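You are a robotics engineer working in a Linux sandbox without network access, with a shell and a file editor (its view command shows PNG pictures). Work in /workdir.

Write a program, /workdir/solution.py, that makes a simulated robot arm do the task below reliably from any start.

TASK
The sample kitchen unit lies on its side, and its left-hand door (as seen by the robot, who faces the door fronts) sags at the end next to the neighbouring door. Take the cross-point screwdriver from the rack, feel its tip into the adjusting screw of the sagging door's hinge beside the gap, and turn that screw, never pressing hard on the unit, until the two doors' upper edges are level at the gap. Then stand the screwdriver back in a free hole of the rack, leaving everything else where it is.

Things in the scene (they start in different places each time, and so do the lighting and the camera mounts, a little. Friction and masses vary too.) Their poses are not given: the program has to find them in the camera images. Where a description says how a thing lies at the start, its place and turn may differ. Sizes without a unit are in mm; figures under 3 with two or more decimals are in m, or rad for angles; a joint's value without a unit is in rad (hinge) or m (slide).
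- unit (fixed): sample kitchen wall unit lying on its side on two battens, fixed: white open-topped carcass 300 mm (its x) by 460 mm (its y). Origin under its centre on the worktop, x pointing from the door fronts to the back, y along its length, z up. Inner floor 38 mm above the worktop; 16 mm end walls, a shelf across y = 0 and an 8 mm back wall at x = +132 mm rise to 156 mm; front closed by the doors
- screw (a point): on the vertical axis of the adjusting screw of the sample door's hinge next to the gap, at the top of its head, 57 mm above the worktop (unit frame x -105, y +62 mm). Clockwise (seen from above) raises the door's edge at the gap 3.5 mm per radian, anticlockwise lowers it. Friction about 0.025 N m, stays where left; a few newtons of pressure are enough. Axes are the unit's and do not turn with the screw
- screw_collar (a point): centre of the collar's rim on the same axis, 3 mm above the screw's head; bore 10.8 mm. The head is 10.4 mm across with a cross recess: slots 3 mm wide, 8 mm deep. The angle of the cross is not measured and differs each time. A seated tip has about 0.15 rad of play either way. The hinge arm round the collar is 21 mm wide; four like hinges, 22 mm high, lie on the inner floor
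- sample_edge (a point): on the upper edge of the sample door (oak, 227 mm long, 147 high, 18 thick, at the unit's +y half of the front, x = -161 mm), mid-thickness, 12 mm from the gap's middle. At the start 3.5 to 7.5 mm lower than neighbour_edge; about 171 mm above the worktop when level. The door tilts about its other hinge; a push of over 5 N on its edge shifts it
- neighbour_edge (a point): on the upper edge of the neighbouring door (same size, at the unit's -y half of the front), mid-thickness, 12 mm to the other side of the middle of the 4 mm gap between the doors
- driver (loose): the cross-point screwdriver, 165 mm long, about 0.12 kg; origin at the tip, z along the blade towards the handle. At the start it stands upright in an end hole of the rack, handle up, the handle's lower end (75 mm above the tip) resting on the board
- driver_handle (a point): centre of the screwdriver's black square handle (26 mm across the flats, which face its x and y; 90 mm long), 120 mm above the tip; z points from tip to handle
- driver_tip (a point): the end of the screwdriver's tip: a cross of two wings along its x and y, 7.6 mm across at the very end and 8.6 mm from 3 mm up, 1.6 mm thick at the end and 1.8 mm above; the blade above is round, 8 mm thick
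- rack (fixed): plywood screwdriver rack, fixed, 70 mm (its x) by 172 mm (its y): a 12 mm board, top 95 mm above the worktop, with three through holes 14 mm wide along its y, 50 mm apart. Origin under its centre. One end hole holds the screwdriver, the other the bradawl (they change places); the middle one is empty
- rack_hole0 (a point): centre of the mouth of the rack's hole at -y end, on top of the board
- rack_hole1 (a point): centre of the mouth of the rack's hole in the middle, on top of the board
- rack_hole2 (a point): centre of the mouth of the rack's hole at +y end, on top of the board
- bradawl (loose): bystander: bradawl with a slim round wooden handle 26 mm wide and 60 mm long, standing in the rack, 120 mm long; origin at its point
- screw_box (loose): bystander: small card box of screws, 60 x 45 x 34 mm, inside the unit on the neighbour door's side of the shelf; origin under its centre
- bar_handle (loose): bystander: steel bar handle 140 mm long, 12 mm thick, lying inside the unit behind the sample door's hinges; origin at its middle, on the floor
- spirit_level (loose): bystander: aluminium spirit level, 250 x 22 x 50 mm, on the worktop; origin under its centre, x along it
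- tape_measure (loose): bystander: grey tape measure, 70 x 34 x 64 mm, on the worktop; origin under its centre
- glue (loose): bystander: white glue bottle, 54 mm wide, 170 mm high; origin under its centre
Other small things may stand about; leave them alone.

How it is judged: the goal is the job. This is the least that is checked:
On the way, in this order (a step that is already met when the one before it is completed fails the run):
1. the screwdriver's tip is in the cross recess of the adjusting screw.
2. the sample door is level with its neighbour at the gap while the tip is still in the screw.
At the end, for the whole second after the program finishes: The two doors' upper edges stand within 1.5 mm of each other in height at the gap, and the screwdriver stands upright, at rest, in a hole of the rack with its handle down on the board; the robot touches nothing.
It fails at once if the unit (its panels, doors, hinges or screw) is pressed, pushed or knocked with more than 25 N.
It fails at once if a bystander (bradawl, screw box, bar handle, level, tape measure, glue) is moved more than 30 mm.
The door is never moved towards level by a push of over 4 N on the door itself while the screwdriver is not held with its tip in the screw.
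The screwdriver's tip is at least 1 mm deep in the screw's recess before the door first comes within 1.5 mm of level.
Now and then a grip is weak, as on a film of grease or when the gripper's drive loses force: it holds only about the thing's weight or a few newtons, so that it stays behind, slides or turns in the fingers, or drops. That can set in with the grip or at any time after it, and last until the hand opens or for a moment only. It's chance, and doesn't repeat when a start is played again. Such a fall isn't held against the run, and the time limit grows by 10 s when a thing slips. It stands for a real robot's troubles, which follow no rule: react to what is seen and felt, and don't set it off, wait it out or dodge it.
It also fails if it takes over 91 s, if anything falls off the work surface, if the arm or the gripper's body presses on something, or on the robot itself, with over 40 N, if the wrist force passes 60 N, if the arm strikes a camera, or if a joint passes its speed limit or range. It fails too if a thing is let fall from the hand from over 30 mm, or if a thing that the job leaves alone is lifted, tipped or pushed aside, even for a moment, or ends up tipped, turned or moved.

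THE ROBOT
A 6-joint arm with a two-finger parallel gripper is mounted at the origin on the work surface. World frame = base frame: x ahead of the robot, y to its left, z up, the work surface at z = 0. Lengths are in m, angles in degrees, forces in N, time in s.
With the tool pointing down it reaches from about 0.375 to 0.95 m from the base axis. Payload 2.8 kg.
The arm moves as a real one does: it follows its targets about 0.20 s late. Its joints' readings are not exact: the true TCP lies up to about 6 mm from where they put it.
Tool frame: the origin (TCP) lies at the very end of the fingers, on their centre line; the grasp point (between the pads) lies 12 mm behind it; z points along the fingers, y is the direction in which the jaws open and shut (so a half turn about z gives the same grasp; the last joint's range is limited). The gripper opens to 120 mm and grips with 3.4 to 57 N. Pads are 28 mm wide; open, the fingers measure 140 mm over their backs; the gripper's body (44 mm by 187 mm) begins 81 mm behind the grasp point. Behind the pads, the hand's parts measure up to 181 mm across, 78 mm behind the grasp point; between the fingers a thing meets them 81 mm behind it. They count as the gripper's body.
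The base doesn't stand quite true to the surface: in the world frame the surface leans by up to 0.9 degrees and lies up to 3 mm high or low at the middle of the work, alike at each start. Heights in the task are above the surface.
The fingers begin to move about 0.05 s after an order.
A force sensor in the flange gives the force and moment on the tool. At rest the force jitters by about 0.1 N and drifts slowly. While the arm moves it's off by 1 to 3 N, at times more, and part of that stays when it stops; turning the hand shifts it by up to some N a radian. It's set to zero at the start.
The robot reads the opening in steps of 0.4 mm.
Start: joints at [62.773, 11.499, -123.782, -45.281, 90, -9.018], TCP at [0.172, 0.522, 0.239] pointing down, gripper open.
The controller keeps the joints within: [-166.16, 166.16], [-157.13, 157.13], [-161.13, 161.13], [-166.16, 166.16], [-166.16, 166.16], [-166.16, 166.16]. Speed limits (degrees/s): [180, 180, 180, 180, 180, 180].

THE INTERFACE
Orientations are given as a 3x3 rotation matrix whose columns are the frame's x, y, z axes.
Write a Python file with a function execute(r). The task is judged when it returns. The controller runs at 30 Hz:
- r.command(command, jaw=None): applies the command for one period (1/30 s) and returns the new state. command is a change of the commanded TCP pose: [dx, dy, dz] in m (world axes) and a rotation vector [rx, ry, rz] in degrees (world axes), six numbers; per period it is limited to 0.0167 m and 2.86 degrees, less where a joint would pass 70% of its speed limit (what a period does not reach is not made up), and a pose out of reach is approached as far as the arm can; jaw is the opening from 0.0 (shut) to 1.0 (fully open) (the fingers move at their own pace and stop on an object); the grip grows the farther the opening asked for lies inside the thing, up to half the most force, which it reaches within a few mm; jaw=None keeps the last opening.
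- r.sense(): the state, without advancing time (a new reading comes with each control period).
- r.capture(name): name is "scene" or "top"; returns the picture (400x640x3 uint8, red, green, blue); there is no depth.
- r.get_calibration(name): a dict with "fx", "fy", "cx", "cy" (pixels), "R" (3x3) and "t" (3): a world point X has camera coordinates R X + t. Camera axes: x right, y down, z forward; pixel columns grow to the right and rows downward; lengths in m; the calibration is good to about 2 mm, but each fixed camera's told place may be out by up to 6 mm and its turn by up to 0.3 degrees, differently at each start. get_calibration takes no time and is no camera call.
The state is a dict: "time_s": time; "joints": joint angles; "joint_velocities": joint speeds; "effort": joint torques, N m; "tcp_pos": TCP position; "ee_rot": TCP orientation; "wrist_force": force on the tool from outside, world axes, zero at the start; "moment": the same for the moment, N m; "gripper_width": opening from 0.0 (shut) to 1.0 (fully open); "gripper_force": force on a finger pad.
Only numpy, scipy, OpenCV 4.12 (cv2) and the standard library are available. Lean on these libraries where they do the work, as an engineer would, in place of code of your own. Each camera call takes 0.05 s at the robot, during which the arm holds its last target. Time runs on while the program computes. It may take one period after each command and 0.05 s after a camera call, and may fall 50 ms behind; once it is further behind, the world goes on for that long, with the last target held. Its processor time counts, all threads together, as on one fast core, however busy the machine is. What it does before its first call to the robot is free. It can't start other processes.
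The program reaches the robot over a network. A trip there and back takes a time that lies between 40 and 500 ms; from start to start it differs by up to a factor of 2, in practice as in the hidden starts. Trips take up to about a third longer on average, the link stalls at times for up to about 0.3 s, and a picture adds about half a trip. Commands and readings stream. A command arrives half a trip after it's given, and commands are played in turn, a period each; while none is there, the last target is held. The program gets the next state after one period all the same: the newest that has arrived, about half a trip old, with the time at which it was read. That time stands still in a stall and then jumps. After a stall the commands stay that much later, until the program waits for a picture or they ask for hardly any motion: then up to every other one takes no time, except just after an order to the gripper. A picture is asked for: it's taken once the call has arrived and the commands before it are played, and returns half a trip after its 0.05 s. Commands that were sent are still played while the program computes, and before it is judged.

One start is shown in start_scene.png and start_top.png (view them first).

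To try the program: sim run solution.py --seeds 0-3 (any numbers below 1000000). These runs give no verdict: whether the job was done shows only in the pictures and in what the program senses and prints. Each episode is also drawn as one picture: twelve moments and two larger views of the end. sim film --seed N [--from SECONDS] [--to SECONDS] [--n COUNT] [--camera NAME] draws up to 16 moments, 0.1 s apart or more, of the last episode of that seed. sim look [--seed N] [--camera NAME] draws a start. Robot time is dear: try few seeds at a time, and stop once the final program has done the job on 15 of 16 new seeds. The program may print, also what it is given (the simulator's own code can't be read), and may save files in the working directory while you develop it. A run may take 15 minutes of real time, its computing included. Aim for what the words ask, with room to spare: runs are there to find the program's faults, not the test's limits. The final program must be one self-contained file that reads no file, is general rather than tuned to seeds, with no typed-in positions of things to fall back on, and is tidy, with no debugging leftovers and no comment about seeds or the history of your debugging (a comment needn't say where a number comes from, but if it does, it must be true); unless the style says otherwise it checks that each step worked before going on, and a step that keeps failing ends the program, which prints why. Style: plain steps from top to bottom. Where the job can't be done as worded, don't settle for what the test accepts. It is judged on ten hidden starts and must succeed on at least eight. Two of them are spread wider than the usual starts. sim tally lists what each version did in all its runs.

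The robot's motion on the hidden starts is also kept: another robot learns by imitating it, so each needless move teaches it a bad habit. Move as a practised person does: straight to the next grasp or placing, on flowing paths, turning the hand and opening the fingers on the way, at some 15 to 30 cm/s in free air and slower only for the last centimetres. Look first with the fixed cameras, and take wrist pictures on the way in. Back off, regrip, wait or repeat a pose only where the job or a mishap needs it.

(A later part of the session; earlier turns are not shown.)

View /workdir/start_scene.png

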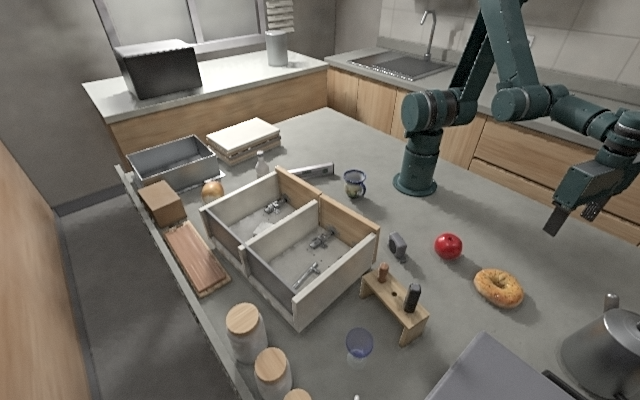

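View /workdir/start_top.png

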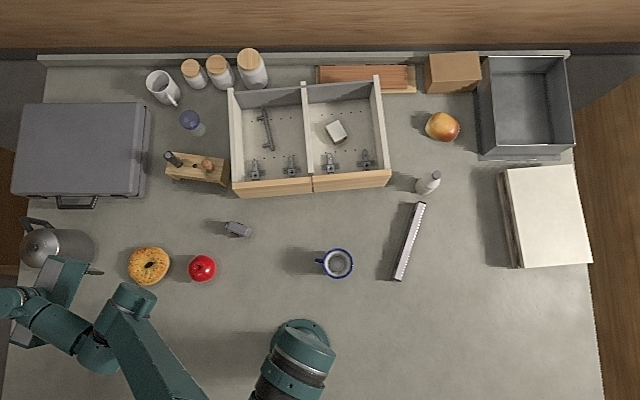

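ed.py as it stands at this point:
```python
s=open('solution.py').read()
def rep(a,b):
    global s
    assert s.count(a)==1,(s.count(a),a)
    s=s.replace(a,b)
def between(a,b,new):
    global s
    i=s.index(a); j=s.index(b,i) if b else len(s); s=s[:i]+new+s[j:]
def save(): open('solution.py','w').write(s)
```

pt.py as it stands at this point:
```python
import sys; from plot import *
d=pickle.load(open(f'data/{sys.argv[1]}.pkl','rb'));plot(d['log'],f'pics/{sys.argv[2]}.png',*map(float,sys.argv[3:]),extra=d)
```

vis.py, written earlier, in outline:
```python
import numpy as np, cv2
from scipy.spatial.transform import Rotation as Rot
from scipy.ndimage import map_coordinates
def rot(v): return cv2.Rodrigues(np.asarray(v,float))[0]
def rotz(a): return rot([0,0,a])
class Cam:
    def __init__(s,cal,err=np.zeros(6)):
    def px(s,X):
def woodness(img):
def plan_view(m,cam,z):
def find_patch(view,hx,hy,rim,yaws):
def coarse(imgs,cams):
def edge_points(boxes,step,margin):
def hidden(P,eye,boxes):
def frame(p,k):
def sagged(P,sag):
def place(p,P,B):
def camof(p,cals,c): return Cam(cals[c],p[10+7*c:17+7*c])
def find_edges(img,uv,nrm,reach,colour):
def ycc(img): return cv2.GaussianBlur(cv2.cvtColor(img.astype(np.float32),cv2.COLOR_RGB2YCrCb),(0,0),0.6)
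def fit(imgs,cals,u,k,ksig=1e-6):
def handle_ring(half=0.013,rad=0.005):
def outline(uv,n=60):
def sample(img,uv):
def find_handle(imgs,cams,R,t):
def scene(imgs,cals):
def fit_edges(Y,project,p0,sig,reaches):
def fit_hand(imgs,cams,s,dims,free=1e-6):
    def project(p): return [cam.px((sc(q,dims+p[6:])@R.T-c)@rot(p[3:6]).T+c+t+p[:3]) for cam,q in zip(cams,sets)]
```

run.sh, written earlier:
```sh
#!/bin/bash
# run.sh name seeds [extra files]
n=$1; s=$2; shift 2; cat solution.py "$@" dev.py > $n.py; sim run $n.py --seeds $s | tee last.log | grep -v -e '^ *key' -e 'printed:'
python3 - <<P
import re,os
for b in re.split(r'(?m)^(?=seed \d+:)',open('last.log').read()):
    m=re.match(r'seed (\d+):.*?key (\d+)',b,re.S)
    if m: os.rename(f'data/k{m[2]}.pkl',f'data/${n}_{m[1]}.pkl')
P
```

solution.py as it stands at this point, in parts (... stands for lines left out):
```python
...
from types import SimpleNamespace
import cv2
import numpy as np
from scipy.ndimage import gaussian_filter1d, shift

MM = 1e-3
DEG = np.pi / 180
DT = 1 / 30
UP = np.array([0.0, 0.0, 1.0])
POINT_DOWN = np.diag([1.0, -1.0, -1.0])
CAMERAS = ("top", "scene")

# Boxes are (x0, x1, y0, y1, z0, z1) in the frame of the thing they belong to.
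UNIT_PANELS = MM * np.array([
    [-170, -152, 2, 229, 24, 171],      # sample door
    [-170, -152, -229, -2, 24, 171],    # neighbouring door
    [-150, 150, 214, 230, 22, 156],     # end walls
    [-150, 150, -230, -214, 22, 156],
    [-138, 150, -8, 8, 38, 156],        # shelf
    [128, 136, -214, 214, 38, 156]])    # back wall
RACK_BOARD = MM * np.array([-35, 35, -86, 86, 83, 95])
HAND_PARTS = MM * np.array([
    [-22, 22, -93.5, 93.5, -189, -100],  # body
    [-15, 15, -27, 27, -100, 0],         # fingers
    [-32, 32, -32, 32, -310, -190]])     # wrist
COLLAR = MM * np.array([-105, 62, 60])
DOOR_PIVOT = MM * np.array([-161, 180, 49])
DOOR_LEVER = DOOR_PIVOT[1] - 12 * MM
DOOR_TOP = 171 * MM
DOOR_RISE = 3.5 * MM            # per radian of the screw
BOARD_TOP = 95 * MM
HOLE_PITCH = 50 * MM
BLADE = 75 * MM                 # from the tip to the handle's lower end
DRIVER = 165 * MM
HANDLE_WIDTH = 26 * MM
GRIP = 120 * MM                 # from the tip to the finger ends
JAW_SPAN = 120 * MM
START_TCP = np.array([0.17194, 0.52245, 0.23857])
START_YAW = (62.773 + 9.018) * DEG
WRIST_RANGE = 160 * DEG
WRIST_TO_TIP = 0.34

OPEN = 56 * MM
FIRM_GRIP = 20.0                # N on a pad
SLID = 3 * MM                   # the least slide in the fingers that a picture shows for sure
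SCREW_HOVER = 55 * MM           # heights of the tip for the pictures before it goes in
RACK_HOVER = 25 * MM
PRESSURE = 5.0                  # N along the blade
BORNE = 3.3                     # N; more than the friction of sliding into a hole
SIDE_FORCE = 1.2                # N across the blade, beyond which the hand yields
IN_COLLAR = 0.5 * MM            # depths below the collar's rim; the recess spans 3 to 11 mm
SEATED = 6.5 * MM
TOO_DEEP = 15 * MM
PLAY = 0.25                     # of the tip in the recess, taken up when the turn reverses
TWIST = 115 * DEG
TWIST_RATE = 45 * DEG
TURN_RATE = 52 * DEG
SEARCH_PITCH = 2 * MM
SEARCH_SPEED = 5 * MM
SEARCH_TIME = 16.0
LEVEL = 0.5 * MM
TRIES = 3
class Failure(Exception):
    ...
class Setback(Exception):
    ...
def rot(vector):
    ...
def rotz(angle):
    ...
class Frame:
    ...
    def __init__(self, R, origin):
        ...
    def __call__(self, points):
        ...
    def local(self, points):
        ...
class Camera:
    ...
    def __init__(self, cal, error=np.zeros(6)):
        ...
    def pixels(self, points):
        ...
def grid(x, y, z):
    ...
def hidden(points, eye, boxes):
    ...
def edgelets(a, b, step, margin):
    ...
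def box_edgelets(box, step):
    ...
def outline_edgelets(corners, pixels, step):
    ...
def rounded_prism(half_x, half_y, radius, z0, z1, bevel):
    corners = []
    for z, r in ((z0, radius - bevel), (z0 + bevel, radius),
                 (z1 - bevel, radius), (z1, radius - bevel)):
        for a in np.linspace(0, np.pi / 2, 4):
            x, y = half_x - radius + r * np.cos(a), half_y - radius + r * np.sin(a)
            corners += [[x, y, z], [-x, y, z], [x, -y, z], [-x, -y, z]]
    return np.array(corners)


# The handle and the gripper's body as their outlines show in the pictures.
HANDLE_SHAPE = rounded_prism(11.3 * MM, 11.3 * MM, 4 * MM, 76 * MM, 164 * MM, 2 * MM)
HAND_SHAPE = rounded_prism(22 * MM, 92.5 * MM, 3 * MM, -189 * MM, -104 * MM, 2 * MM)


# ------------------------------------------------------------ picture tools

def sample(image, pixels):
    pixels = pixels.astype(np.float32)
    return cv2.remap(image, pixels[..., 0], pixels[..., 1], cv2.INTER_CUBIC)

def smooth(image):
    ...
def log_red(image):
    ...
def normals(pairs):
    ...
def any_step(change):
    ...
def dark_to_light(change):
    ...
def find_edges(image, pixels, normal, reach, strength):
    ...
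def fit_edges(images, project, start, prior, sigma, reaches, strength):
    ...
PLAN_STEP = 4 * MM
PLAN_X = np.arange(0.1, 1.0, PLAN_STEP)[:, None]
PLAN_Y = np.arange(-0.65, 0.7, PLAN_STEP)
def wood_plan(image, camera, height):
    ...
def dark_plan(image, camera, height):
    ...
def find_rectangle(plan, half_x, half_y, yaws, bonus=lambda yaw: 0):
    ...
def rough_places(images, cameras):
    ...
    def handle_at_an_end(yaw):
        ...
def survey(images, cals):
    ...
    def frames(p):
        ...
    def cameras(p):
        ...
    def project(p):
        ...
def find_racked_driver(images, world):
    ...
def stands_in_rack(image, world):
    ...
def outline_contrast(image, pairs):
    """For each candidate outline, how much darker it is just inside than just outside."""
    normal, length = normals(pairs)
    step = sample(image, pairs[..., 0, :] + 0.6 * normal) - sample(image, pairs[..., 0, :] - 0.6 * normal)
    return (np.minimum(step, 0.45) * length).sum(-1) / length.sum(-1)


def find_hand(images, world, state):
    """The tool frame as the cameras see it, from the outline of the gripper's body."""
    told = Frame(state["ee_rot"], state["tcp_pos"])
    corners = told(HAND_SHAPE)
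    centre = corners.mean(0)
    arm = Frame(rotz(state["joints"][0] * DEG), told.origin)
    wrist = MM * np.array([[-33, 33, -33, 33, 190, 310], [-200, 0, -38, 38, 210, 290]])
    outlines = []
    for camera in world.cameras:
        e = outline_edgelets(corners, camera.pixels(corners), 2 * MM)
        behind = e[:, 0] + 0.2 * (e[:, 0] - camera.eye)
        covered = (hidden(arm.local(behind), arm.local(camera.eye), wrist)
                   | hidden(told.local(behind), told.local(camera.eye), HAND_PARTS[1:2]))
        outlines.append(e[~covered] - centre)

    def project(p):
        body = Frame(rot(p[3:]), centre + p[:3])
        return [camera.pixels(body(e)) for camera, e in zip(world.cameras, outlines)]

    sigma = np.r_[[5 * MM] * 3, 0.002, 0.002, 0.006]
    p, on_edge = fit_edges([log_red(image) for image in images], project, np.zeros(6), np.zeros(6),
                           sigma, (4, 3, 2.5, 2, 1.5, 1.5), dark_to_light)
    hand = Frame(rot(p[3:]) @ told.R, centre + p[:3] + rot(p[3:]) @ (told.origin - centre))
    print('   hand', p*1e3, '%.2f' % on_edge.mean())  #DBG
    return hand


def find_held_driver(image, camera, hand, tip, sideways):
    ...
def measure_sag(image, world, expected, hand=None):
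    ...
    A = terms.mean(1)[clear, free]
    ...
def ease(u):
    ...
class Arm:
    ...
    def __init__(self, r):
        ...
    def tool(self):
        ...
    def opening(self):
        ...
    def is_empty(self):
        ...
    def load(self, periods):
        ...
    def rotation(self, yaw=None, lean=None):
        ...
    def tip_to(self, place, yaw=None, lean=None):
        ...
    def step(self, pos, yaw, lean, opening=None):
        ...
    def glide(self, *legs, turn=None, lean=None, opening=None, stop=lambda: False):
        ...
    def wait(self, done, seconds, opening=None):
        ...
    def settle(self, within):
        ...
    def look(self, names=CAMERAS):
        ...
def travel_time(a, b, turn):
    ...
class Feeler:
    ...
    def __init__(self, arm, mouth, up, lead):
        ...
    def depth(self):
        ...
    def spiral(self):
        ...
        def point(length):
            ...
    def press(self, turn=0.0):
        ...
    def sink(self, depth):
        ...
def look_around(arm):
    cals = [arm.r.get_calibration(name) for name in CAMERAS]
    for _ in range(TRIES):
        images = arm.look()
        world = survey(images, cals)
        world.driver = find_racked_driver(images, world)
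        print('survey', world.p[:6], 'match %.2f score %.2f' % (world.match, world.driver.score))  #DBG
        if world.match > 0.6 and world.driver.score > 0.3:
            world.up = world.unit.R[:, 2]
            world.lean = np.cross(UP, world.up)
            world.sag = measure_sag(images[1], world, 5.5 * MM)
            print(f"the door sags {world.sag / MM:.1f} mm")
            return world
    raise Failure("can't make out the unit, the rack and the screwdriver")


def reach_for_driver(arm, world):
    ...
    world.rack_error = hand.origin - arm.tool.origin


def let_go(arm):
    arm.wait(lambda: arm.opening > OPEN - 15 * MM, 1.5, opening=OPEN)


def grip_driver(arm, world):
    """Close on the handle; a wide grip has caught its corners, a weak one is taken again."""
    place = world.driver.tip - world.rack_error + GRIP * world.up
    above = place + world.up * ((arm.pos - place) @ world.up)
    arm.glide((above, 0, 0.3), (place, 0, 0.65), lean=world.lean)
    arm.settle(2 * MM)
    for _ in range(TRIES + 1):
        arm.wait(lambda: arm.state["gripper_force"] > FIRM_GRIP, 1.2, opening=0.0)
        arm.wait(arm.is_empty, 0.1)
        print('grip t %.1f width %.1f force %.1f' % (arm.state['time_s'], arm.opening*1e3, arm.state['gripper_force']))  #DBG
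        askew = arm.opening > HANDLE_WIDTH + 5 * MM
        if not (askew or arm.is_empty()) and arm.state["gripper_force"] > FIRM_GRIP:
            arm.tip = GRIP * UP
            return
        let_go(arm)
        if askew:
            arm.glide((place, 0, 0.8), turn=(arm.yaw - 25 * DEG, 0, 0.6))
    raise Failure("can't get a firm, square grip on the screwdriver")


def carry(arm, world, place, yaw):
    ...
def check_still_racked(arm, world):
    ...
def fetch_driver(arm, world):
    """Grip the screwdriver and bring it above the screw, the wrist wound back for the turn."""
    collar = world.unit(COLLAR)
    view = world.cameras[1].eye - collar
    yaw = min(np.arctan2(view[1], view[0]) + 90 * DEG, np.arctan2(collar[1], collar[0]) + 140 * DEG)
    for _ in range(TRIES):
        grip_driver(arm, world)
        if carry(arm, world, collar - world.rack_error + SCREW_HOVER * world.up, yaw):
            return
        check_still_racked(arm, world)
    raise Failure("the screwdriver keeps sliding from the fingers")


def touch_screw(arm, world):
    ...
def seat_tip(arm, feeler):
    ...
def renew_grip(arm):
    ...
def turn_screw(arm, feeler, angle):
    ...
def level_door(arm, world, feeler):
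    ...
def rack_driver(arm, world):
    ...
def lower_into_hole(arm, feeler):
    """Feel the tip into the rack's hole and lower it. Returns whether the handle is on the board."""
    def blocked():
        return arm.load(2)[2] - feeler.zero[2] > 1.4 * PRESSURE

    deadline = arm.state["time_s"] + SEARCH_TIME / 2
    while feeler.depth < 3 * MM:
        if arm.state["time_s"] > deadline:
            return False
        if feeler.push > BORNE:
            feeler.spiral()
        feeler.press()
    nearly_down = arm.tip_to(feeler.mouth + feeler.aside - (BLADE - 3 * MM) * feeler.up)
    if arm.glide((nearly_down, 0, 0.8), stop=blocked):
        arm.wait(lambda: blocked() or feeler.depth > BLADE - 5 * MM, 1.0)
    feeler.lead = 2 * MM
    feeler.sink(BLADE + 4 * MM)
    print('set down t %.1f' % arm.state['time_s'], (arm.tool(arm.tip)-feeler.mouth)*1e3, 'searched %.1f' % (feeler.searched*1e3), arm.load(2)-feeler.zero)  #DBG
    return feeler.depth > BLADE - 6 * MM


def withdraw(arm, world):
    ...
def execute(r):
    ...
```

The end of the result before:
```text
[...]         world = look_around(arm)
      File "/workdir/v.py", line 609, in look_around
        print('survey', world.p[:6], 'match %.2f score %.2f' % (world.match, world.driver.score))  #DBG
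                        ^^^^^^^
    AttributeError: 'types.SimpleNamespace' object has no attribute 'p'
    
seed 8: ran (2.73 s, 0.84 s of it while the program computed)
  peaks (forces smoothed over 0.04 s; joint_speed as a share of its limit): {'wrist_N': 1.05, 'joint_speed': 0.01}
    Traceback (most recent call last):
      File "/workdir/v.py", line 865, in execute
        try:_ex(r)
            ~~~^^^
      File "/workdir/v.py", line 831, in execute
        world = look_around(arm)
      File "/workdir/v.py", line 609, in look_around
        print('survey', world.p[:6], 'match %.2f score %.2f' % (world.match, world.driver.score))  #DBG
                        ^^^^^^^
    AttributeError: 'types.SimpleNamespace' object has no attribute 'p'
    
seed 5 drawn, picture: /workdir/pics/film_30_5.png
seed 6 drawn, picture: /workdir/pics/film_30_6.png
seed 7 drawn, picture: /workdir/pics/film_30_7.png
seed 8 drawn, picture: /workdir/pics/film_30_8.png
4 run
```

```bash
cd /workdir; python3 - <<'E'
from ed import *
rep("world.p[:6],","world.unit.origin, world.rack.origin,")
rep("POINT_DOWN = np","CLOCKWISE = -1                  # sign of a turn about UP\nPOINT_DOWN = np")
save()
E
cat > chk.py <<'E'
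import solution,dis,builtins,types
used=set()
def w(c):
    for i in dis.get_instructions(c):
        if i.opname in('LOAD_GLOBAL','LOAD_NAME'):
            used.add(i.argval)
            if not hasattr(solution,i.argval) and not hasattr(builtins,i.argval): print('undefined',i.argval,c.co_name)
    for k in c.co_consts:
        if isinstance(k,types.CodeType): w(k)
w(compile(open('solution.py').read(),'s','exec')); print('unused',[n for n in vars(solution) if n not in used and n[0]!='_'])
E
python3 chk.py; ./run.sh v 5-6
```

```text
undefined _X touch_screw
unused ['execute']
seed 5: ran (32.16 s, 0.82 s of it while the program computed)
  peaks (forces smoothed over 0.04 s; joint_speed as a share of its limit): {'wrist_N': 16.3, 'joint_speed': 0.47}
    survey [ 0.66 -0.09 -0.  ] [0.5  0.28 0.  ] match 0.84 score 0.71
    the door sags 6.8 mm
       hand [ 2.61  2.43  1.    0.02  0.57 -4.12] 0.61
    grip t 5.5 width 25.8 force 28.2
       hand [ 4.53  0.82  1.82 -0.44 -1.    2.08] 0.82
       held z 0.4 x 2.9 tipx 2.9 score 0.41 tip 0.06
    touch t 11.4 [ 1.16 -0.33 -1.92]
    drop t 12.8 [ 0.23  0.28 -6.63] yaw -33 way -1 searched 0.0
       held z -3.0 x 2.9 tipx 2.9 score 0.46 tip 0.05
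    t 13.0 sag 6.92 [ 0.23  0.2  -7.75] yaw 104 push 0.4 gf 28.2
    the grip is weak: taking a new one
    drop t 17.1 [-2.02 -0.28 -7.31] yaw -63 way 1 searched 2.2
       held z 0.9 x 2.9 tipx 2.9 score 0.33 tip 0.04
    t 17.4 sag 3.73 [-1.72  0.05 -6.81] yaw 74 push 2.6 gf 8.1
    the grip is weak: taking a new one
       held z 0.1 x 2.9 tipx 2.9 score 0.34 tip 0.03
    t 18.3 sag 4.20 [-1.95 -0.79 -8.62] yaw 74 push -0.8 gf 27.5
       held z -3.3 x 2.9 tipx 2.9 score 0.47 tip 0.17
    t 20.5 sag 0.39 [-0.38 -1.22 -8.92] yaw -10 push 11.2 gf 27.8
    the grip is weak: taking a new one
       held z -1.0 x 2.9 tipx 2.9 score 0.51 tip 0.18
    t 22.0 sag 0.33 [-2.62 -1.03 -7.5 ] yaw -10 push 0.2 gf 28.5
    the doors are level to 0.3 mm
       held z 1.5 x 3.0 tipx 7.1 score 0.56 tip 0.18
    set down t 29.3 [  0.77   0.36 -72.86] searched 0.0 [-3.46 -1.22 10.34 -0.26  1.05  0.03]
    stands 0.35
    done
seed 6: ran (30.19 s, 0.85 s of it while the program computed)
  peaks (forces smoothed over 0.04 s; joint_speed as a share of its limit): {'wrist_N': 19.6, 'joint_speed': 0.49}
    survey [ 0.64 -0.19  0.  ] [0.41 0.29 0.  ] match 0.90 score 0.62
    the door sags 3.7 mm
       hand [ 0.89  2.44  2.32  0.06  0.03 -1.14] 0.55
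    grip t 5.2 width 25.8 force 28.4
       hand [ 4.04  1.71  2.08 -0.9  -0.71  4.86] 0.77
       held z -3.7 x 0.5 tipx 0.9 score 0.46 tip 0.08
    touch t 11.2 [ 1.21 -0.63  1.57]
    drop t 14.9 [-1.99 -0.99 -1.16] yaw -96 way 1 searched 15.0
    drop t 17.0 [-2.48 -0.27 -6.55] yaw -45 way 1 searched 15.0
       held z 0.3 x 0.9 tipx 0.9 score 0.24 tip 0.00
    t 17.4 sag 3.18 [-2.55 -0.39 -8.01] yaw 81 push 1.0 gf 28.4
       held z 1.8 x 0.9 tipx 0.9 score 0.29 tip 0.02
    t 19.3 sag 0.25 [-2.77 -1.14 -9.1 ] yaw 15 push 10.7 gf 28.5
    the doors are level to 0.3 mm
       held z 4.5 x 3.1 tipx 5.3 score 0.42 tip 0.13
    set down t 27.2 [ -0.25  -0.26 -75.12] searched 0.0 [-8.51 -5.46 15.16 -1.32  2.39  0.01]
    stands 0.21
    done
seed 5 drawn, picture: /workdir/pics/film_32_5.png
seed 6 drawn, picture: /workdir/pics/film_32_6.png
2 run
```

```bash
cd /workdir; for s in 5 6; do cp data/v_$s.pkl keep/a_$s.pkl; done; python3 - <<'E'
from ed import *
rep("SLID = 3 * MM  ","SLID = 5.5 * MM")
rep("(BLADE - 3 * MM) * feeler.up","(BLADE - 4 * MM) * feeler.up")
rep("feeler.depth > BLADE - 5 * MM, 1.0","feeler.depth > BLADE - 6 * MM, 1.0")
rep("feeler.lead = 2 * MM","feeler.lead = 1.6 * MM")
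save()
E
./run.sh v 7-12;  for s in 7 8 9 10 11 12; do cp data/v_$s.pkl keep/a_$s.pkl; done
```

```text
seed 7: ran (27.47 s, 0.84 s of it while the program computed)
  peaks (forces smoothed over 0.04 s; joint_speed as a share of its limit): {'wrist_N': 11.3, 'joint_speed': 0.5}
    survey [ 0.64 -0.08 -0.  ] [0.36 0.39 0.  ] match 0.89 score 0.74
    the door sags 5.7 mm
       hand [-2.22  1.56  1.86  0.51 -0.3   1.79] 0.90
    grip t 4.6 width 25.8 force 28.3
       hand [ 0.95  0.99  2.24 -0.93 -1.23  4.44] 0.89
       held z -1.0 x -1.6 tipx -1.6 score 0.47 tip 0.12
    touch t 11.4 [ 0.48 -0.04 -2.36]
    drop t 13.9 [-0.69 -0.01 -6.5 ] yaw -62 way -1 searched 0.0
       held z -0.7 x -1.6 tipx -1.6 score 0.38 tip 0.09
    t 14.1 sag 5.23 [-0.68 -0.02 -8.25] yaw 76 push 1.6 gf 28.4
       held z -0.4 x -1.6 tipx -1.6 score 0.34 tip 0.04
    t 16.4 sag -0.33 [ -0.1   -1.54 -10.17] yaw -9 push 9.4 gf 28.4
    the doors are level to 0.3 mm
       held z 0.1 x -2.5 tipx -2.8 score 0.60 tip 0.18
    set down t 24.6 [  0.37   0.45 -74.61] searched 0.0 [-2.41 -2.66  7.28 -0.57  0.6  -0.  ]
    stands 0.38
    done
seed 8: ran (28.05 s, 0.82 s of it while the program computed)
  peaks (forces smoothed over 0.04 s; joint_speed as a share of its limit): {'wrist_N': 16.97, 'joint_speed': 0.51}
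    survey [ 0.6  -0.03 -0.  ] [ 0.47  0.36 -0.  ] match 0.92 score 0.64
    the door sags 4.4 mm
       hand [ 2.46  1.71 -1.64 -0.09 -0.21  1.44] 0.48
    grip t 6.0 width 26.2 force 28.2
       hand [ 4.43 -0.17  2.58 -0.65 -0.51 -0.21] 0.88
       held z 1.1 x 2.8 tipx 2.6 score 0.37 tip 0.05
    touch t 12.3 [ 1.13 -0.41 -0.18]
    drop t 14.4 [ 0.1  -1.23 -6.52] yaw -61 way -1 searched 6.8
       held z 0.4 x 2.6 tipx 2.6 score 0.23 tip 0.02
    t 14.7 sag 4.36 [ 0.21 -0.91 -7.64] yaw 73 push 1.3 gf 28.5
       held z 0.9 x 2.6 tipx 2.6 score 0.35 tip 0.05
    t 16.8 sag -0.22 [ 0.33 -0.97 -7.74] yaw 2 push 1.5 gf 28.3
    the doors are level to 0.2 mm
       held z 1.1 x 3.5 tipx 4.7 score 0.44 tip 0.16
    set down t 24.8 [ -0.51  -0.32 -74.86] searched 0.0 [-6.1  -2.92  9.35 -0.68  1.62 -0.02]
    stands 0.24
    done
seed 9: ran (91.65 s, 0.91 s of it while the program computed)
  peaks (forces smoothed over 0.04 s; joint_speed as a share of its limit): {'wrist_N': 56.33, 'joint_speed': 0.48}
    survey [ 0.67 -0.07 -0.  ] [ 0.6   0.29 -0.  ] match 0.92 score 0.69
    the door sags 5.6 mm
       hand [-1.92  2.92 -3.08  0.83  0.55 -6.69] 0.71
    grip t 5.7 width 26.9 force 27.9
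       hand [ 3.38  3.66  3.2  -0.29 -1.01  4.97] 0.72
       held z -9.9 x -0.5 tipx -0.5 score 0.35 tip 0.00
    touch t 19.7 [ 8.85 -4.51 13.27]
    can't feel the screw's recess
       held z 14.9 x 3.1 tipx 6.4 score 0.38 tip 0.10
    set down t 41.7 [ 8.12  2.28 -8.23] searched 0.0 [-7.99 -5.71 28.04 -1.5   2.83  0.09]
       held z -2.2 x 4.0 tipx 9.6 score 0.48 tip 0.17
    set down t 49.0 [ -2.05  -0.55 -79.83] searched 0.0 [-2.91 -2.11 -0.17 -0.43  0.68 -0.04]
    grip t 51.5 width 26.9 force 28.3
       hand [ 4.71  4.14  3.23 -0.22 -0.39  4.67] 0.78
       held z -9.2 x -0.2 tipx -0.1 score 0.37 tip 0.00
    touch t 56.5 [ 6.12 -2.95 -0.93]
    drop t 56.8 [ 8.7  -5.11 -2.25] yaw -8 way -1 searched 0.0
    drop t 57.6 [ 1.14 -4.37 -8.08] yaw -39 way -1 searched 0.0
       held z 2.2 x -0.1 tipx -0.1 score 0.46 tip 0.13
    t 58.0 sag 5.93 [-0.62 -4.87 -8.17] yaw 98 push 18.8 gf 28.5
       held z -1.3 x -0.1 tipx -0.1 score 0.47 tip 0.12
    t 60.6 sag 0.56 [ 1.57 -1.84 -9.7 ] yaw 1 push 23.0 gf 28.5
       held z -1.3 x -0.1 tipx -0.1 score 0.46 tip 0.13
    t 61.5 sag -0.78 [ 1.65 -2.07 -9.73] yaw -8 push 23.4 gf 28.4
       held z -2.2 x -0.1 tipx -0.1 score 0.45 tip 0.11
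    t 62.7 sag 0.93 [ 1.84 -1.07 -9.75] yaw 19 push 23.2 gf 28.5
       held z -1.4 x -0.1 tipx -0.1 score 0.47 tip 0.15
    t 63.9 sag -0.79 [ 1.44 -2.   -9.78] yaw -11 push 24.7 gf 28.4
       held z -2.2 x -0.1 tipx -0.1 score 0.48 tip 0.13
    t 65.2 sag 0.99 [ 1.68 -1.09 -9.78] yaw 16 push 24.8 gf 28.5
       held z -1.3 x -0.1 tipx -0.1 score 0.46 tip 0.16
    t 66.4 sag -0.96 [ 1.3  -2.09 -9.83] yaw -14 push 24.5 gf 28.4
       held z -2.3 x -0.1 tipx -0.1 score 0.49 tip 0.14
    t 67.7 sag 1.17 [ 1.63 -1.12 -9.79] yaw 16 push 24.8 gf 28.5
       held z -1.1 x -0.1 tipx -0.1 score 0.44 tip 0.16
    t 69.0 sag -1.17 [ 1.16 -2.18 -9.83] yaw -18 push 26.4 gf 28.4
       held z -1.9 x 4.3 tipx 8.8 score 0.39 tip 0.11
    set down t 78.1 [ 8.15  2.92 -9.3 ] searched 0.0 [-11.34  -6.46  33.78  -1.53   3.77   0.2 ]
       held z -2.3 x 3.6 tipx 3.6 score 0.31 tip 0.00
    set down t 83.1 [ 12.59   5.64 -11.04] searched 0.0 [-7.35 -3.26 29.15 -0.55  2.11  0.11]
       held z -2.3 x 2.8 tipx 2.9 score 0.31 tip 0.00
    set down t 88.2 [ 16.38   7.21 -12.25] searched 0.0 [-7.23 -3.75 32.24 -0.54  2.04  0.13]
    stopped: can't get the screwdriver into the rack
seed 10: ran (27.3 s, 0.87 s of it while the program computed)
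  peaks (forces smoothed over 0.04 s; joint_speed as a share of its limit): {'wrist_N': 13.16, 'joint_speed': 0.39}
    survey [ 0.65 -0.05 -0.  ] [0.51 0.37 0.  ] match 0.87 score 0.53
    the door sags 5.2 mm
       hand [ 2.58  3.71  2.24  0.16 -0.43  1.7 ] 0.81
    grip t 5.2 width 25.8 force 28.3
       hand [ 3.52  2.31  3.2  -0.04 -0.3   0.27] 0.96
       held z 1.7 x -1.4 tipx -1.7 score 0.31 tip 0.08
    touch t 11.7 [ 1.1  -0.23 -0.34]
    drop t 13.8 [-1.17 -0.78 -6.53] yaw -65 way -1 searched 7.2
       held z 2.7 x -1.7 tipx -1.7 score 0.29 tip 0.04
    t 14.1 sag 5.64 [ 0.15 -0.32 -8.05] yaw 76 push 1.1 gf 28.8
       held z 2.9 x -1.7 tipx -1.7 score 0.25 tip 0.00
    t 16.5 sag -0.02 [ 1.68 -2.05 -7.99] yaw -17 push 5.1 gf 28.6
    the doors are level to 0.0 mm
       held z 1.6 x -4.4 tipx -5.4 score 0.40 tip 0.10
    set down t 24.4 [ -0.87   0.3  -74.17] searched 0.0 [-6.97 -1.18  7.71 -0.29  1.86  0.01]
    stands 0.24
    done
seed 11: ran (28.92 s, 0.86 s of it while the program computed)
  peaks (forces smoothed over 0.04 s; joint_speed as a share of its limit): {'wrist_N': 14.67, 'joint_speed': 0.58}
    survey [ 0.58 -0.16 -0.  ] [0.43 0.34 0.  ] match 0.89 score 0.74
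    the door sags 6.5 mm
       hand [-1.91  0.3   0.78 -0.06  0.39  6.75] 0.69
    grip t 5.7 width 25.8 force 28.4
       hand [-0.13 -1.29  3.51 -0.75 -0.57  7.17] 0.79
       held z 1.6 x 0.7 tipx 1.0 score 0.42 tip 0.04
    touch t 12.2 [ 1.17 -0.66 -0.01]
    drop t 14.2 [ 0.59 -1.24 -6.59] yaw -44 way -1 searched 4.8
       held z 0.3 x 1.0 tipx 1.0 score 0.44 tip 0.08
    t 14.5 sag 6.88 [ 0.79 -1.43 -7.68] yaw 86 push 0.9 gf 28.6
       held z 0.9 x 1.0 tipx 1.0 score 0.45 tip 0.08
    t 17.4 sag -0.37 [ 0.02 -2.05 -7.82] yaw -26 push 7.5 gf 28.4
    the doors are level to 0.4 mm
       held z 1.8 x 1.1 tipx 1.3 score 0.62 tip 0.18
    set down t 25.7 [ -0.1    0.53 -74.62] searched 0.0 [-2.65 -1.63  9.47 -0.42  0.82 -0.  ]
    stands 0.37
    done
seed 12: ran (27.87 s, 0.84 s of it while the program computed)
  peaks (forces smoothed over 0.04 s; joint_speed as a share of its limit): {'wrist_N': 12.24, 'joint_speed': 0.46}
    survey [ 0.6 -0.1 -0. ] [ 0.62  0.25 -0.  ] match 0.80 score 0.61
    the door sags 5.3 mm
       hand [ 2.12  3.4   0.85 -0.06  0.02 -8.56] 0.83
    grip t 6.3 width 25.8 force 28.3
       hand [ 2.35  1.66  0.55 -0.34 -0.65  1.88] 0.79
       held z 4.6 x -2.4 tipx -2.5 score 0.22 tip 0.10
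    touch t 12.6 [ 0.92 -0.34 -2.4 ]
    drop t 14.5 [-1.31 -0.2  -6.54] yaw -53 way -1 searched 0.0
       held z -2.7 x -2.5 tipx -2.5 score 0.40 tip 0.13
    t 14.7 sag 5.32 [-1.21 -0.26 -8.37] yaw 83 push 0.8 gf 28.2
       held z -2.7 x -2.5 tipx -2.5 score 0.27 tip 0.08
    t 17.1 sag 0.20 [ -0.28  -0.94 -10.06] yaw -4 push 8.0 gf 28.5
    the doors are level to 0.2 mm
       held z 3.3 x -4.5 tipx -4.5 score 0.49 tip 0.07
    set down t 24.8 [ -0.75  -0.26 -74.51] searched 0.0 [-6.36 -2.79  8.1  -0.74  1.91  0.  ]
    stands 0.30
    done
seed 7 drawn, picture: /workdir/pics/film_38_7.png
seed 8 drawn, picture: /workdir/pics/film_38_8.png
seed 9 drawn, picture: /workdir/pics/film_38_9.png
seed 10 drawn, picture: /workdir/pics/film_38_10.png
seed 11 drawn, picture: /workdir/pics/film_38_11.png
seed 12 drawn, picture: /workdir/pics/film_38_12.png
6 run
```

```bash
cd /workdir; python3 pt.py v_9 p 8 45; cat > t13.py <<'E'
import solution as S; from solution import *; import pickle,sys,glob,io,contextlib; from vis import draw
np.set_printoptions(precision=2,suppress=True,linewidth=220)
fe=S.fit_edges; last=[]
def hook(images,project,*a):
    p,on=fe(images,project,*a); last[:]=[project(p),1.-on]; return p,on
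S.fit_edges=hook; T=[]
for s in (9,8,6,5):
  d=pickle.load(open(f'keep/a_{s}.pkl','rb')); q=d['pics'][0]; w=survey([q['top'],q['scene']],d['cals']); row=[]
  for q in d['pics'][1:3]:
    im=[q['top'],q['scene']]; h=find_hand(im,w,q['s']); row.append(draw(im,*last,k=3.,size=(400,520)))
  T.append(np.hstack(row))
cv2.imwrite('pics/h.png',np.vstack(T))
E
python3 t13.py
```

View /workdir/pics/p.png

View /workdir/pics/h.png

```text
   hand [-1.92  2.92 -3.08  0.83  0.55 -6.69] 0.71
   hand [ 3.38  3.66  3.2  -0.29 -1.01  4.97] 0.72
   hand [ 2.46  1.71 -1.64 -0.09 -0.21  1.44] 0.48
   hand [ 4.43 -0.17  2.58 -0.65 -0.51 -0.21] 0.88
   hand [ 0.89  2.44  2.32  0.06  0.03 -1.14] 0.55
   hand [ 4.04  1.71  2.08 -0.9  -0.71  4.86] 0.77
   hand [ 2.61  2.43  1.    0.02  0.57 -4.12] 0.61
   hand [ 4.53  0.82  1.82 -0.44 -1.    2.08] 0.82
```

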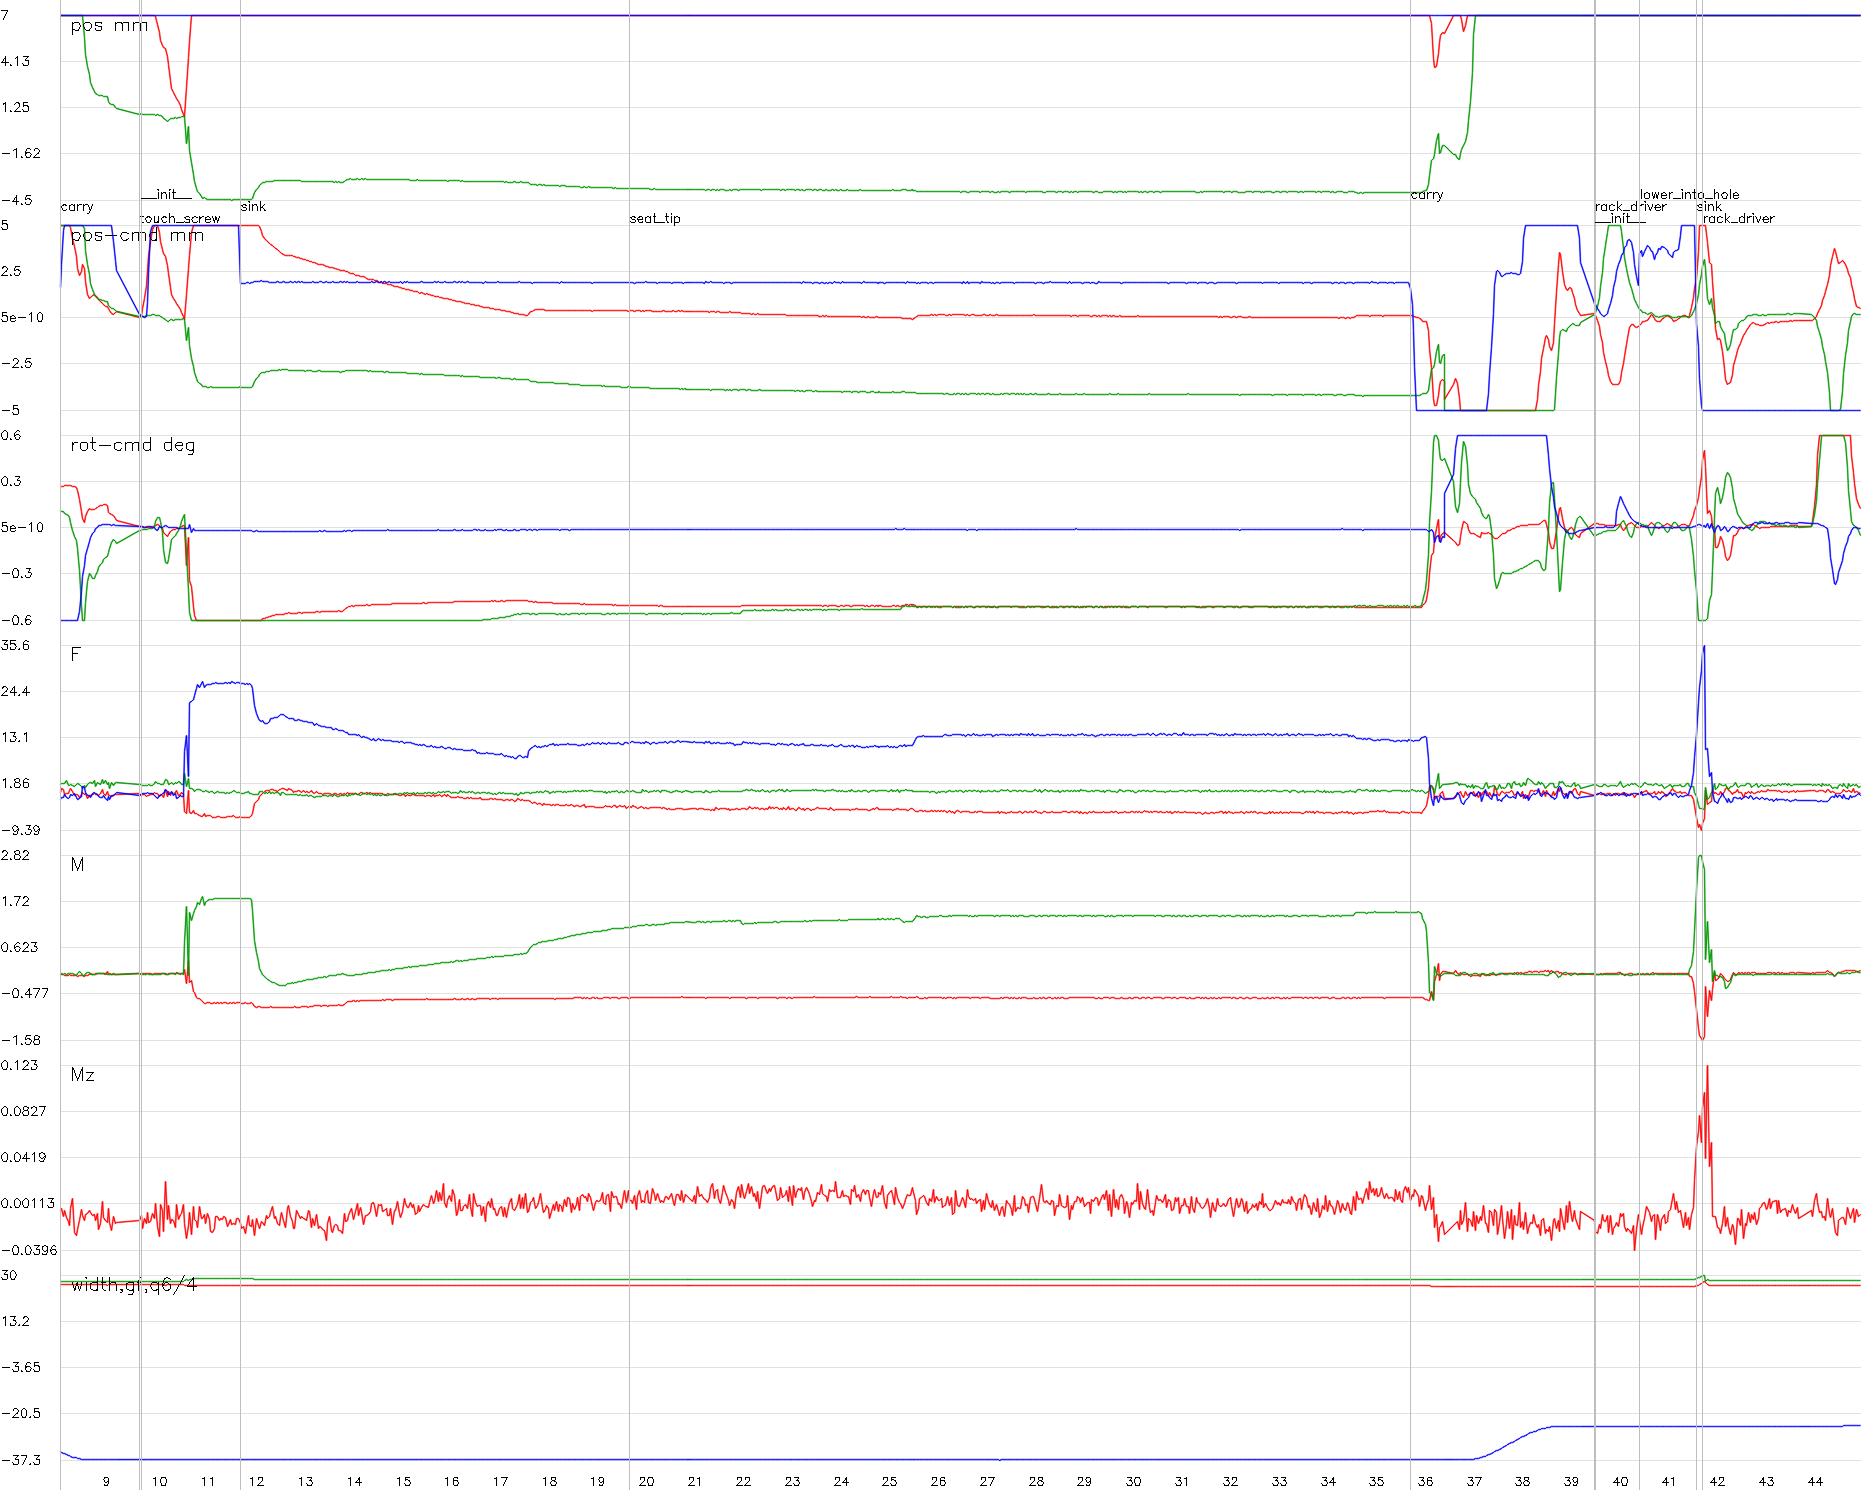

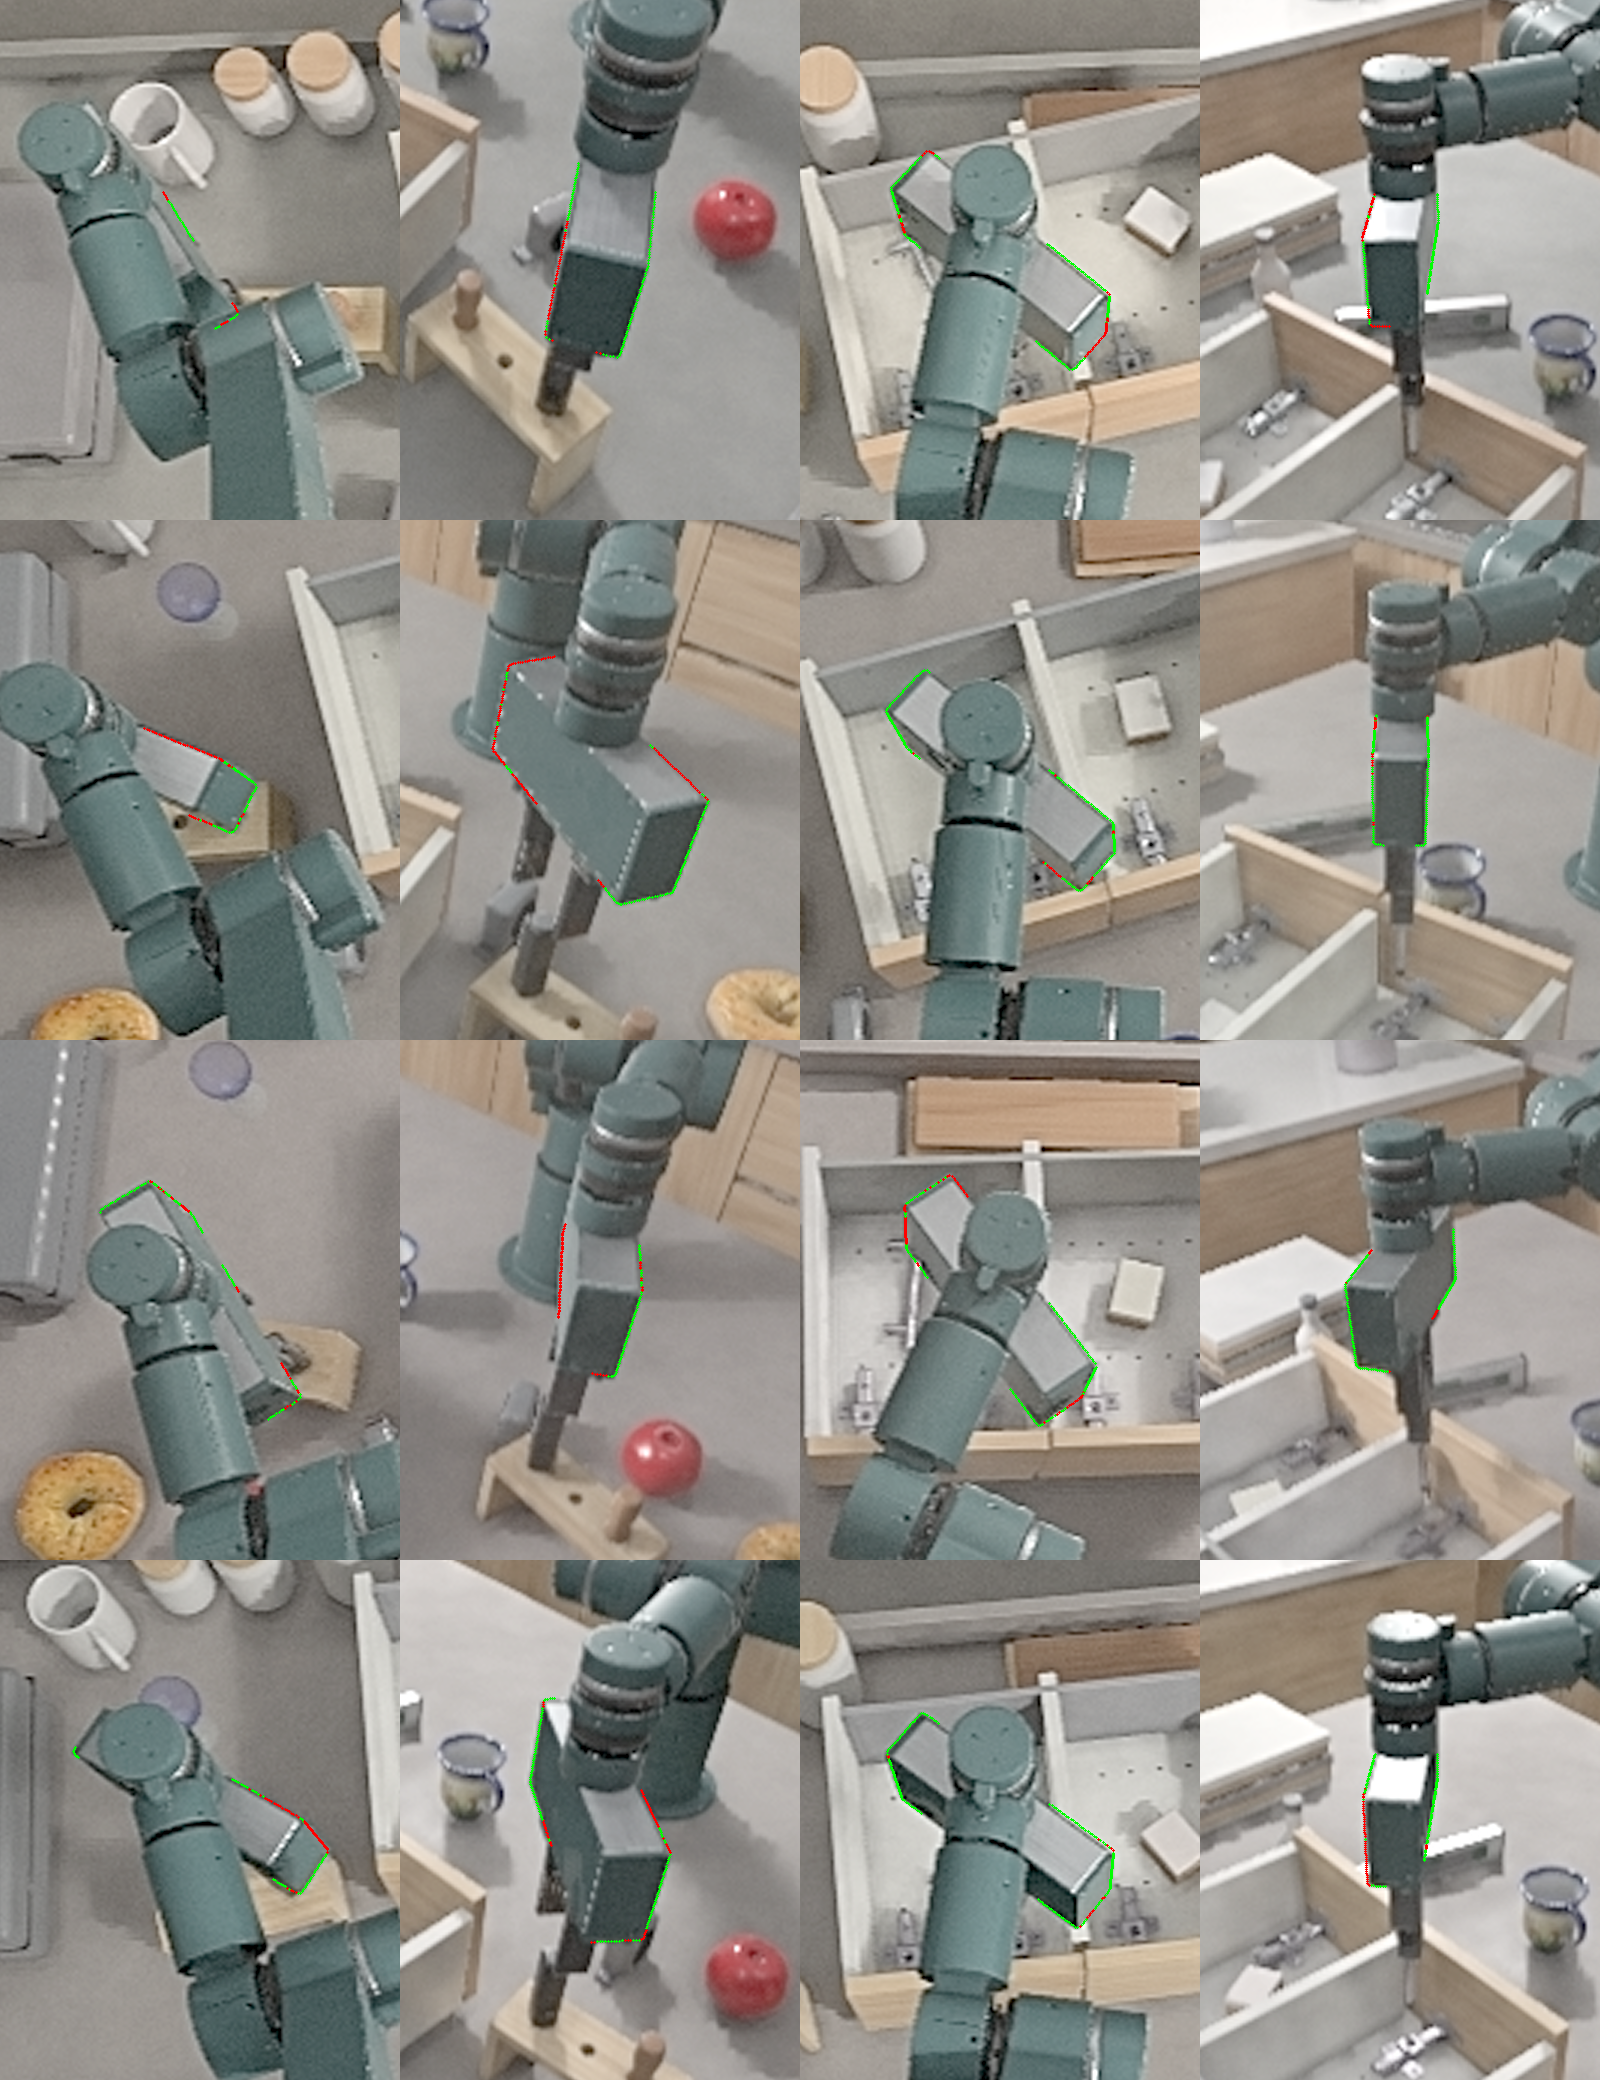

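```bash
cd /workdir; python3 - <<'E'
from ed import *
rep('''        outlines.append(e[~covered] - centre)
''','''        rim = outline_edgelets(cap, camera.pixels(cap), 2 * MM)
        behind = rim[:, 0] + 0.2 * (rim[:, 0] - camera.eye)
        free = ~hidden(arm.local(behind), arm.local(camera.eye), wrist[1:])
        free &= told.local(rim[:, 0])[:, 2] < WRIST_CAP[:, 2].min() + 6 * MM
        outlines.append(np.vstack([e[~covered], rim[free]]) - centre)
''')
rep("    corners = told(HAND_SHAPE)\n","    corners, cap = told(HAND_SHAPE), told(WRIST_CAP)\n")
rep("[[-33, 33, -33, 33, 190, 310], [-200, 0, -38, 38, 210, 290]]","[[-33, 33, -33, 33, 190, 290], [-200, -20, -38, 38, 205, 280]]")
rep("-104 * MM, 2 * MM)\n","-104 * MM, 2 * MM)\nWRIST_CAP = rounded_prism(29 * MM, 29 * MM, 29 * MM, -290 * MM, -275 * MM, 2 * MM)\n")
rep("np.linspace(0, np.pi / 2, 4)","np.linspace(0, np.pi / 2, 7)")
rep("    sigma = np.r_[[5 * MM] * 3, 0.002, 0.002, 0.006]","    sigma = HS")
rep("def find_hand","HS = np.r_[[5 * MM] * 3, 0.002, 0.002, 0.006]\ndef find_hand")
save()
E
cat > gt.py <<'E'
import solution as S; from solution import *; import pickle,sys,glob
S.print=lambda *a:None
np.set_printoptions(precision=1,suppress=True,linewidth=220)
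def load(files):
  D=[]
  for f in files:
    d=pickle.load(open(f,'rb')); q=d['pics'][0]; w=survey([q['top'],q['scene']],d['cals']); w.driver=find_racked_driver([q['top'],q['scene']],w); L=d['log']; n=w.unit.R[:,2]
    qs=[q for q in d['pics'] if q['tag'] in('seat_tip','touch_screw')][-1]; t0=qs['s']['time_s']
    z=np.median([np.r_[l['wrist_force'],l['moment']] for l in L if t0<=l['time_s']<t0+.8],0)
    g=[l for l in L if l['tag']=='grip_driver' and l['time_s']<t0][-1]
    M=[l for l in L if l['time_s']>t0]; tip=np.array([l['tcp_pos']+l['ee_rot']@d['tip'] for l in M]); dep=(d['c']-tip)@n
    m=np.array([l['moment']-z[3:] for l in M]); F=np.c_[-m[:,1],m[:,0],0*dep]/.34; nf=np.linalg.norm(F,axis=1)[:,None]; k=(dep>4)&(np.linalg.norm(tip-d['c'],axis=1)<.02)
    c=(tip+dep[:,None]*n+F*.2*MM+F/np.maximum(nf,1)*.5*MM)[k][:50].mean(0)
    fz=np.array([l['wrist_force'][2] for l in M])-z[2]; i=np.argmax(dep>4.5); j=np.nonzero(fz[:i]>3.5)[0]; head=dep[j[-3]] if len(j)>3 else np.nan
    D.append(SimpleNamespace(f=f,d=d,w=w,qr=d['pics'][1],qs=qs,g=g,true=c-n*(head-.003),tip=d['tip'],head=head,bottom=dep[k].max()))
  return D
def hand(x,q): return find_hand([q['top'],q['scene']],x.w,q['s'])
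def tool(q): return Frame(q['s']['ee_rot'],q['s']['tcp_pos'])
E
cat > t14.py <<'E'
from gt import *
D=load([f'keep/a_{s}.pkl' for s in(1,2,3,4,5,6,7,8,10,11,12)])
for x in D: print(x.f,(x.true-x.d['c'])*1e3,'head %.1f bottom %.1f'%(x.head*1e3,x.bottom*1e3))
S.WRIST_CAP=rounded_prism(.029,.029,.029,-.29,-.275,.002)
H=[(x,q,hand(x,q)) for x in D for q in(x.qr,x.qs)]
for top in range(280,304,2):
  row=[]
  for rad in range(25,33):
    cap=rounded_prism(rad*MM,rad*MM,rad*MM,-top*MM,(15-top)*MM,.002); sc=[]
    for x,q,h in H:
      for n,c in zip(CAMERAS,x.w.cameras):
        e=outline_edgelets(cap,c.pixels(h(cap)),.002); e=e[e[:,0,2]<(6-top)*MM]; sc.append(outline_contrast(log_red(q[n]),c.pixels(h(e))[None])[0])
    row.append(np.mean(sc)*100)
  print(top,np.array(row))
L=pickle.load(open('keep/a_9.pkl','rb'))['log']; print(max(np.linalg.norm(a['cp']-b['cp']) for a,b in zip(L,L[1:])))
for l in L[1500::40]: print('%.1f'%l['time_s'],l['tag'],(l['tcp_pos']-l['cp'])*1e3,l['wrist_force'],l['effort'])
E
python3 t14.py
```

```text
/workdir/gt.py:13: RuntimeWarning: Mean of empty slice.
  c=(tip+dep[:,None]*n+F*.2*MM+F/np.maximum(nf,1)*.5*MM)[k][:50].mean(0)
numpy/_core/_methods.py:136: RuntimeWarning: invalid value encountered in divide
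  ret = um.true_divide(
Traceback (most recent call last):
  File "/workdir/t14.py", line 2, in <module>
    D=load([f'keep/a_{s}.pkl' for s in(1,2,3,4,5,6,7,8,10,11,12)])
  File "/workdir/gt.py", line 15, in load
    D.append(SimpleNamespace(f=f,d=d,w=w,qr=d['pics'][1],qs=qs,g=g,true=c-n*(head-.003),tip=d['tip'],head=head,bottom=dep[k].max()))
                                                                                                                      ~~~~~~~~~~^^
ValueError: zero-size array to reduction operation maximum which has no identity
```

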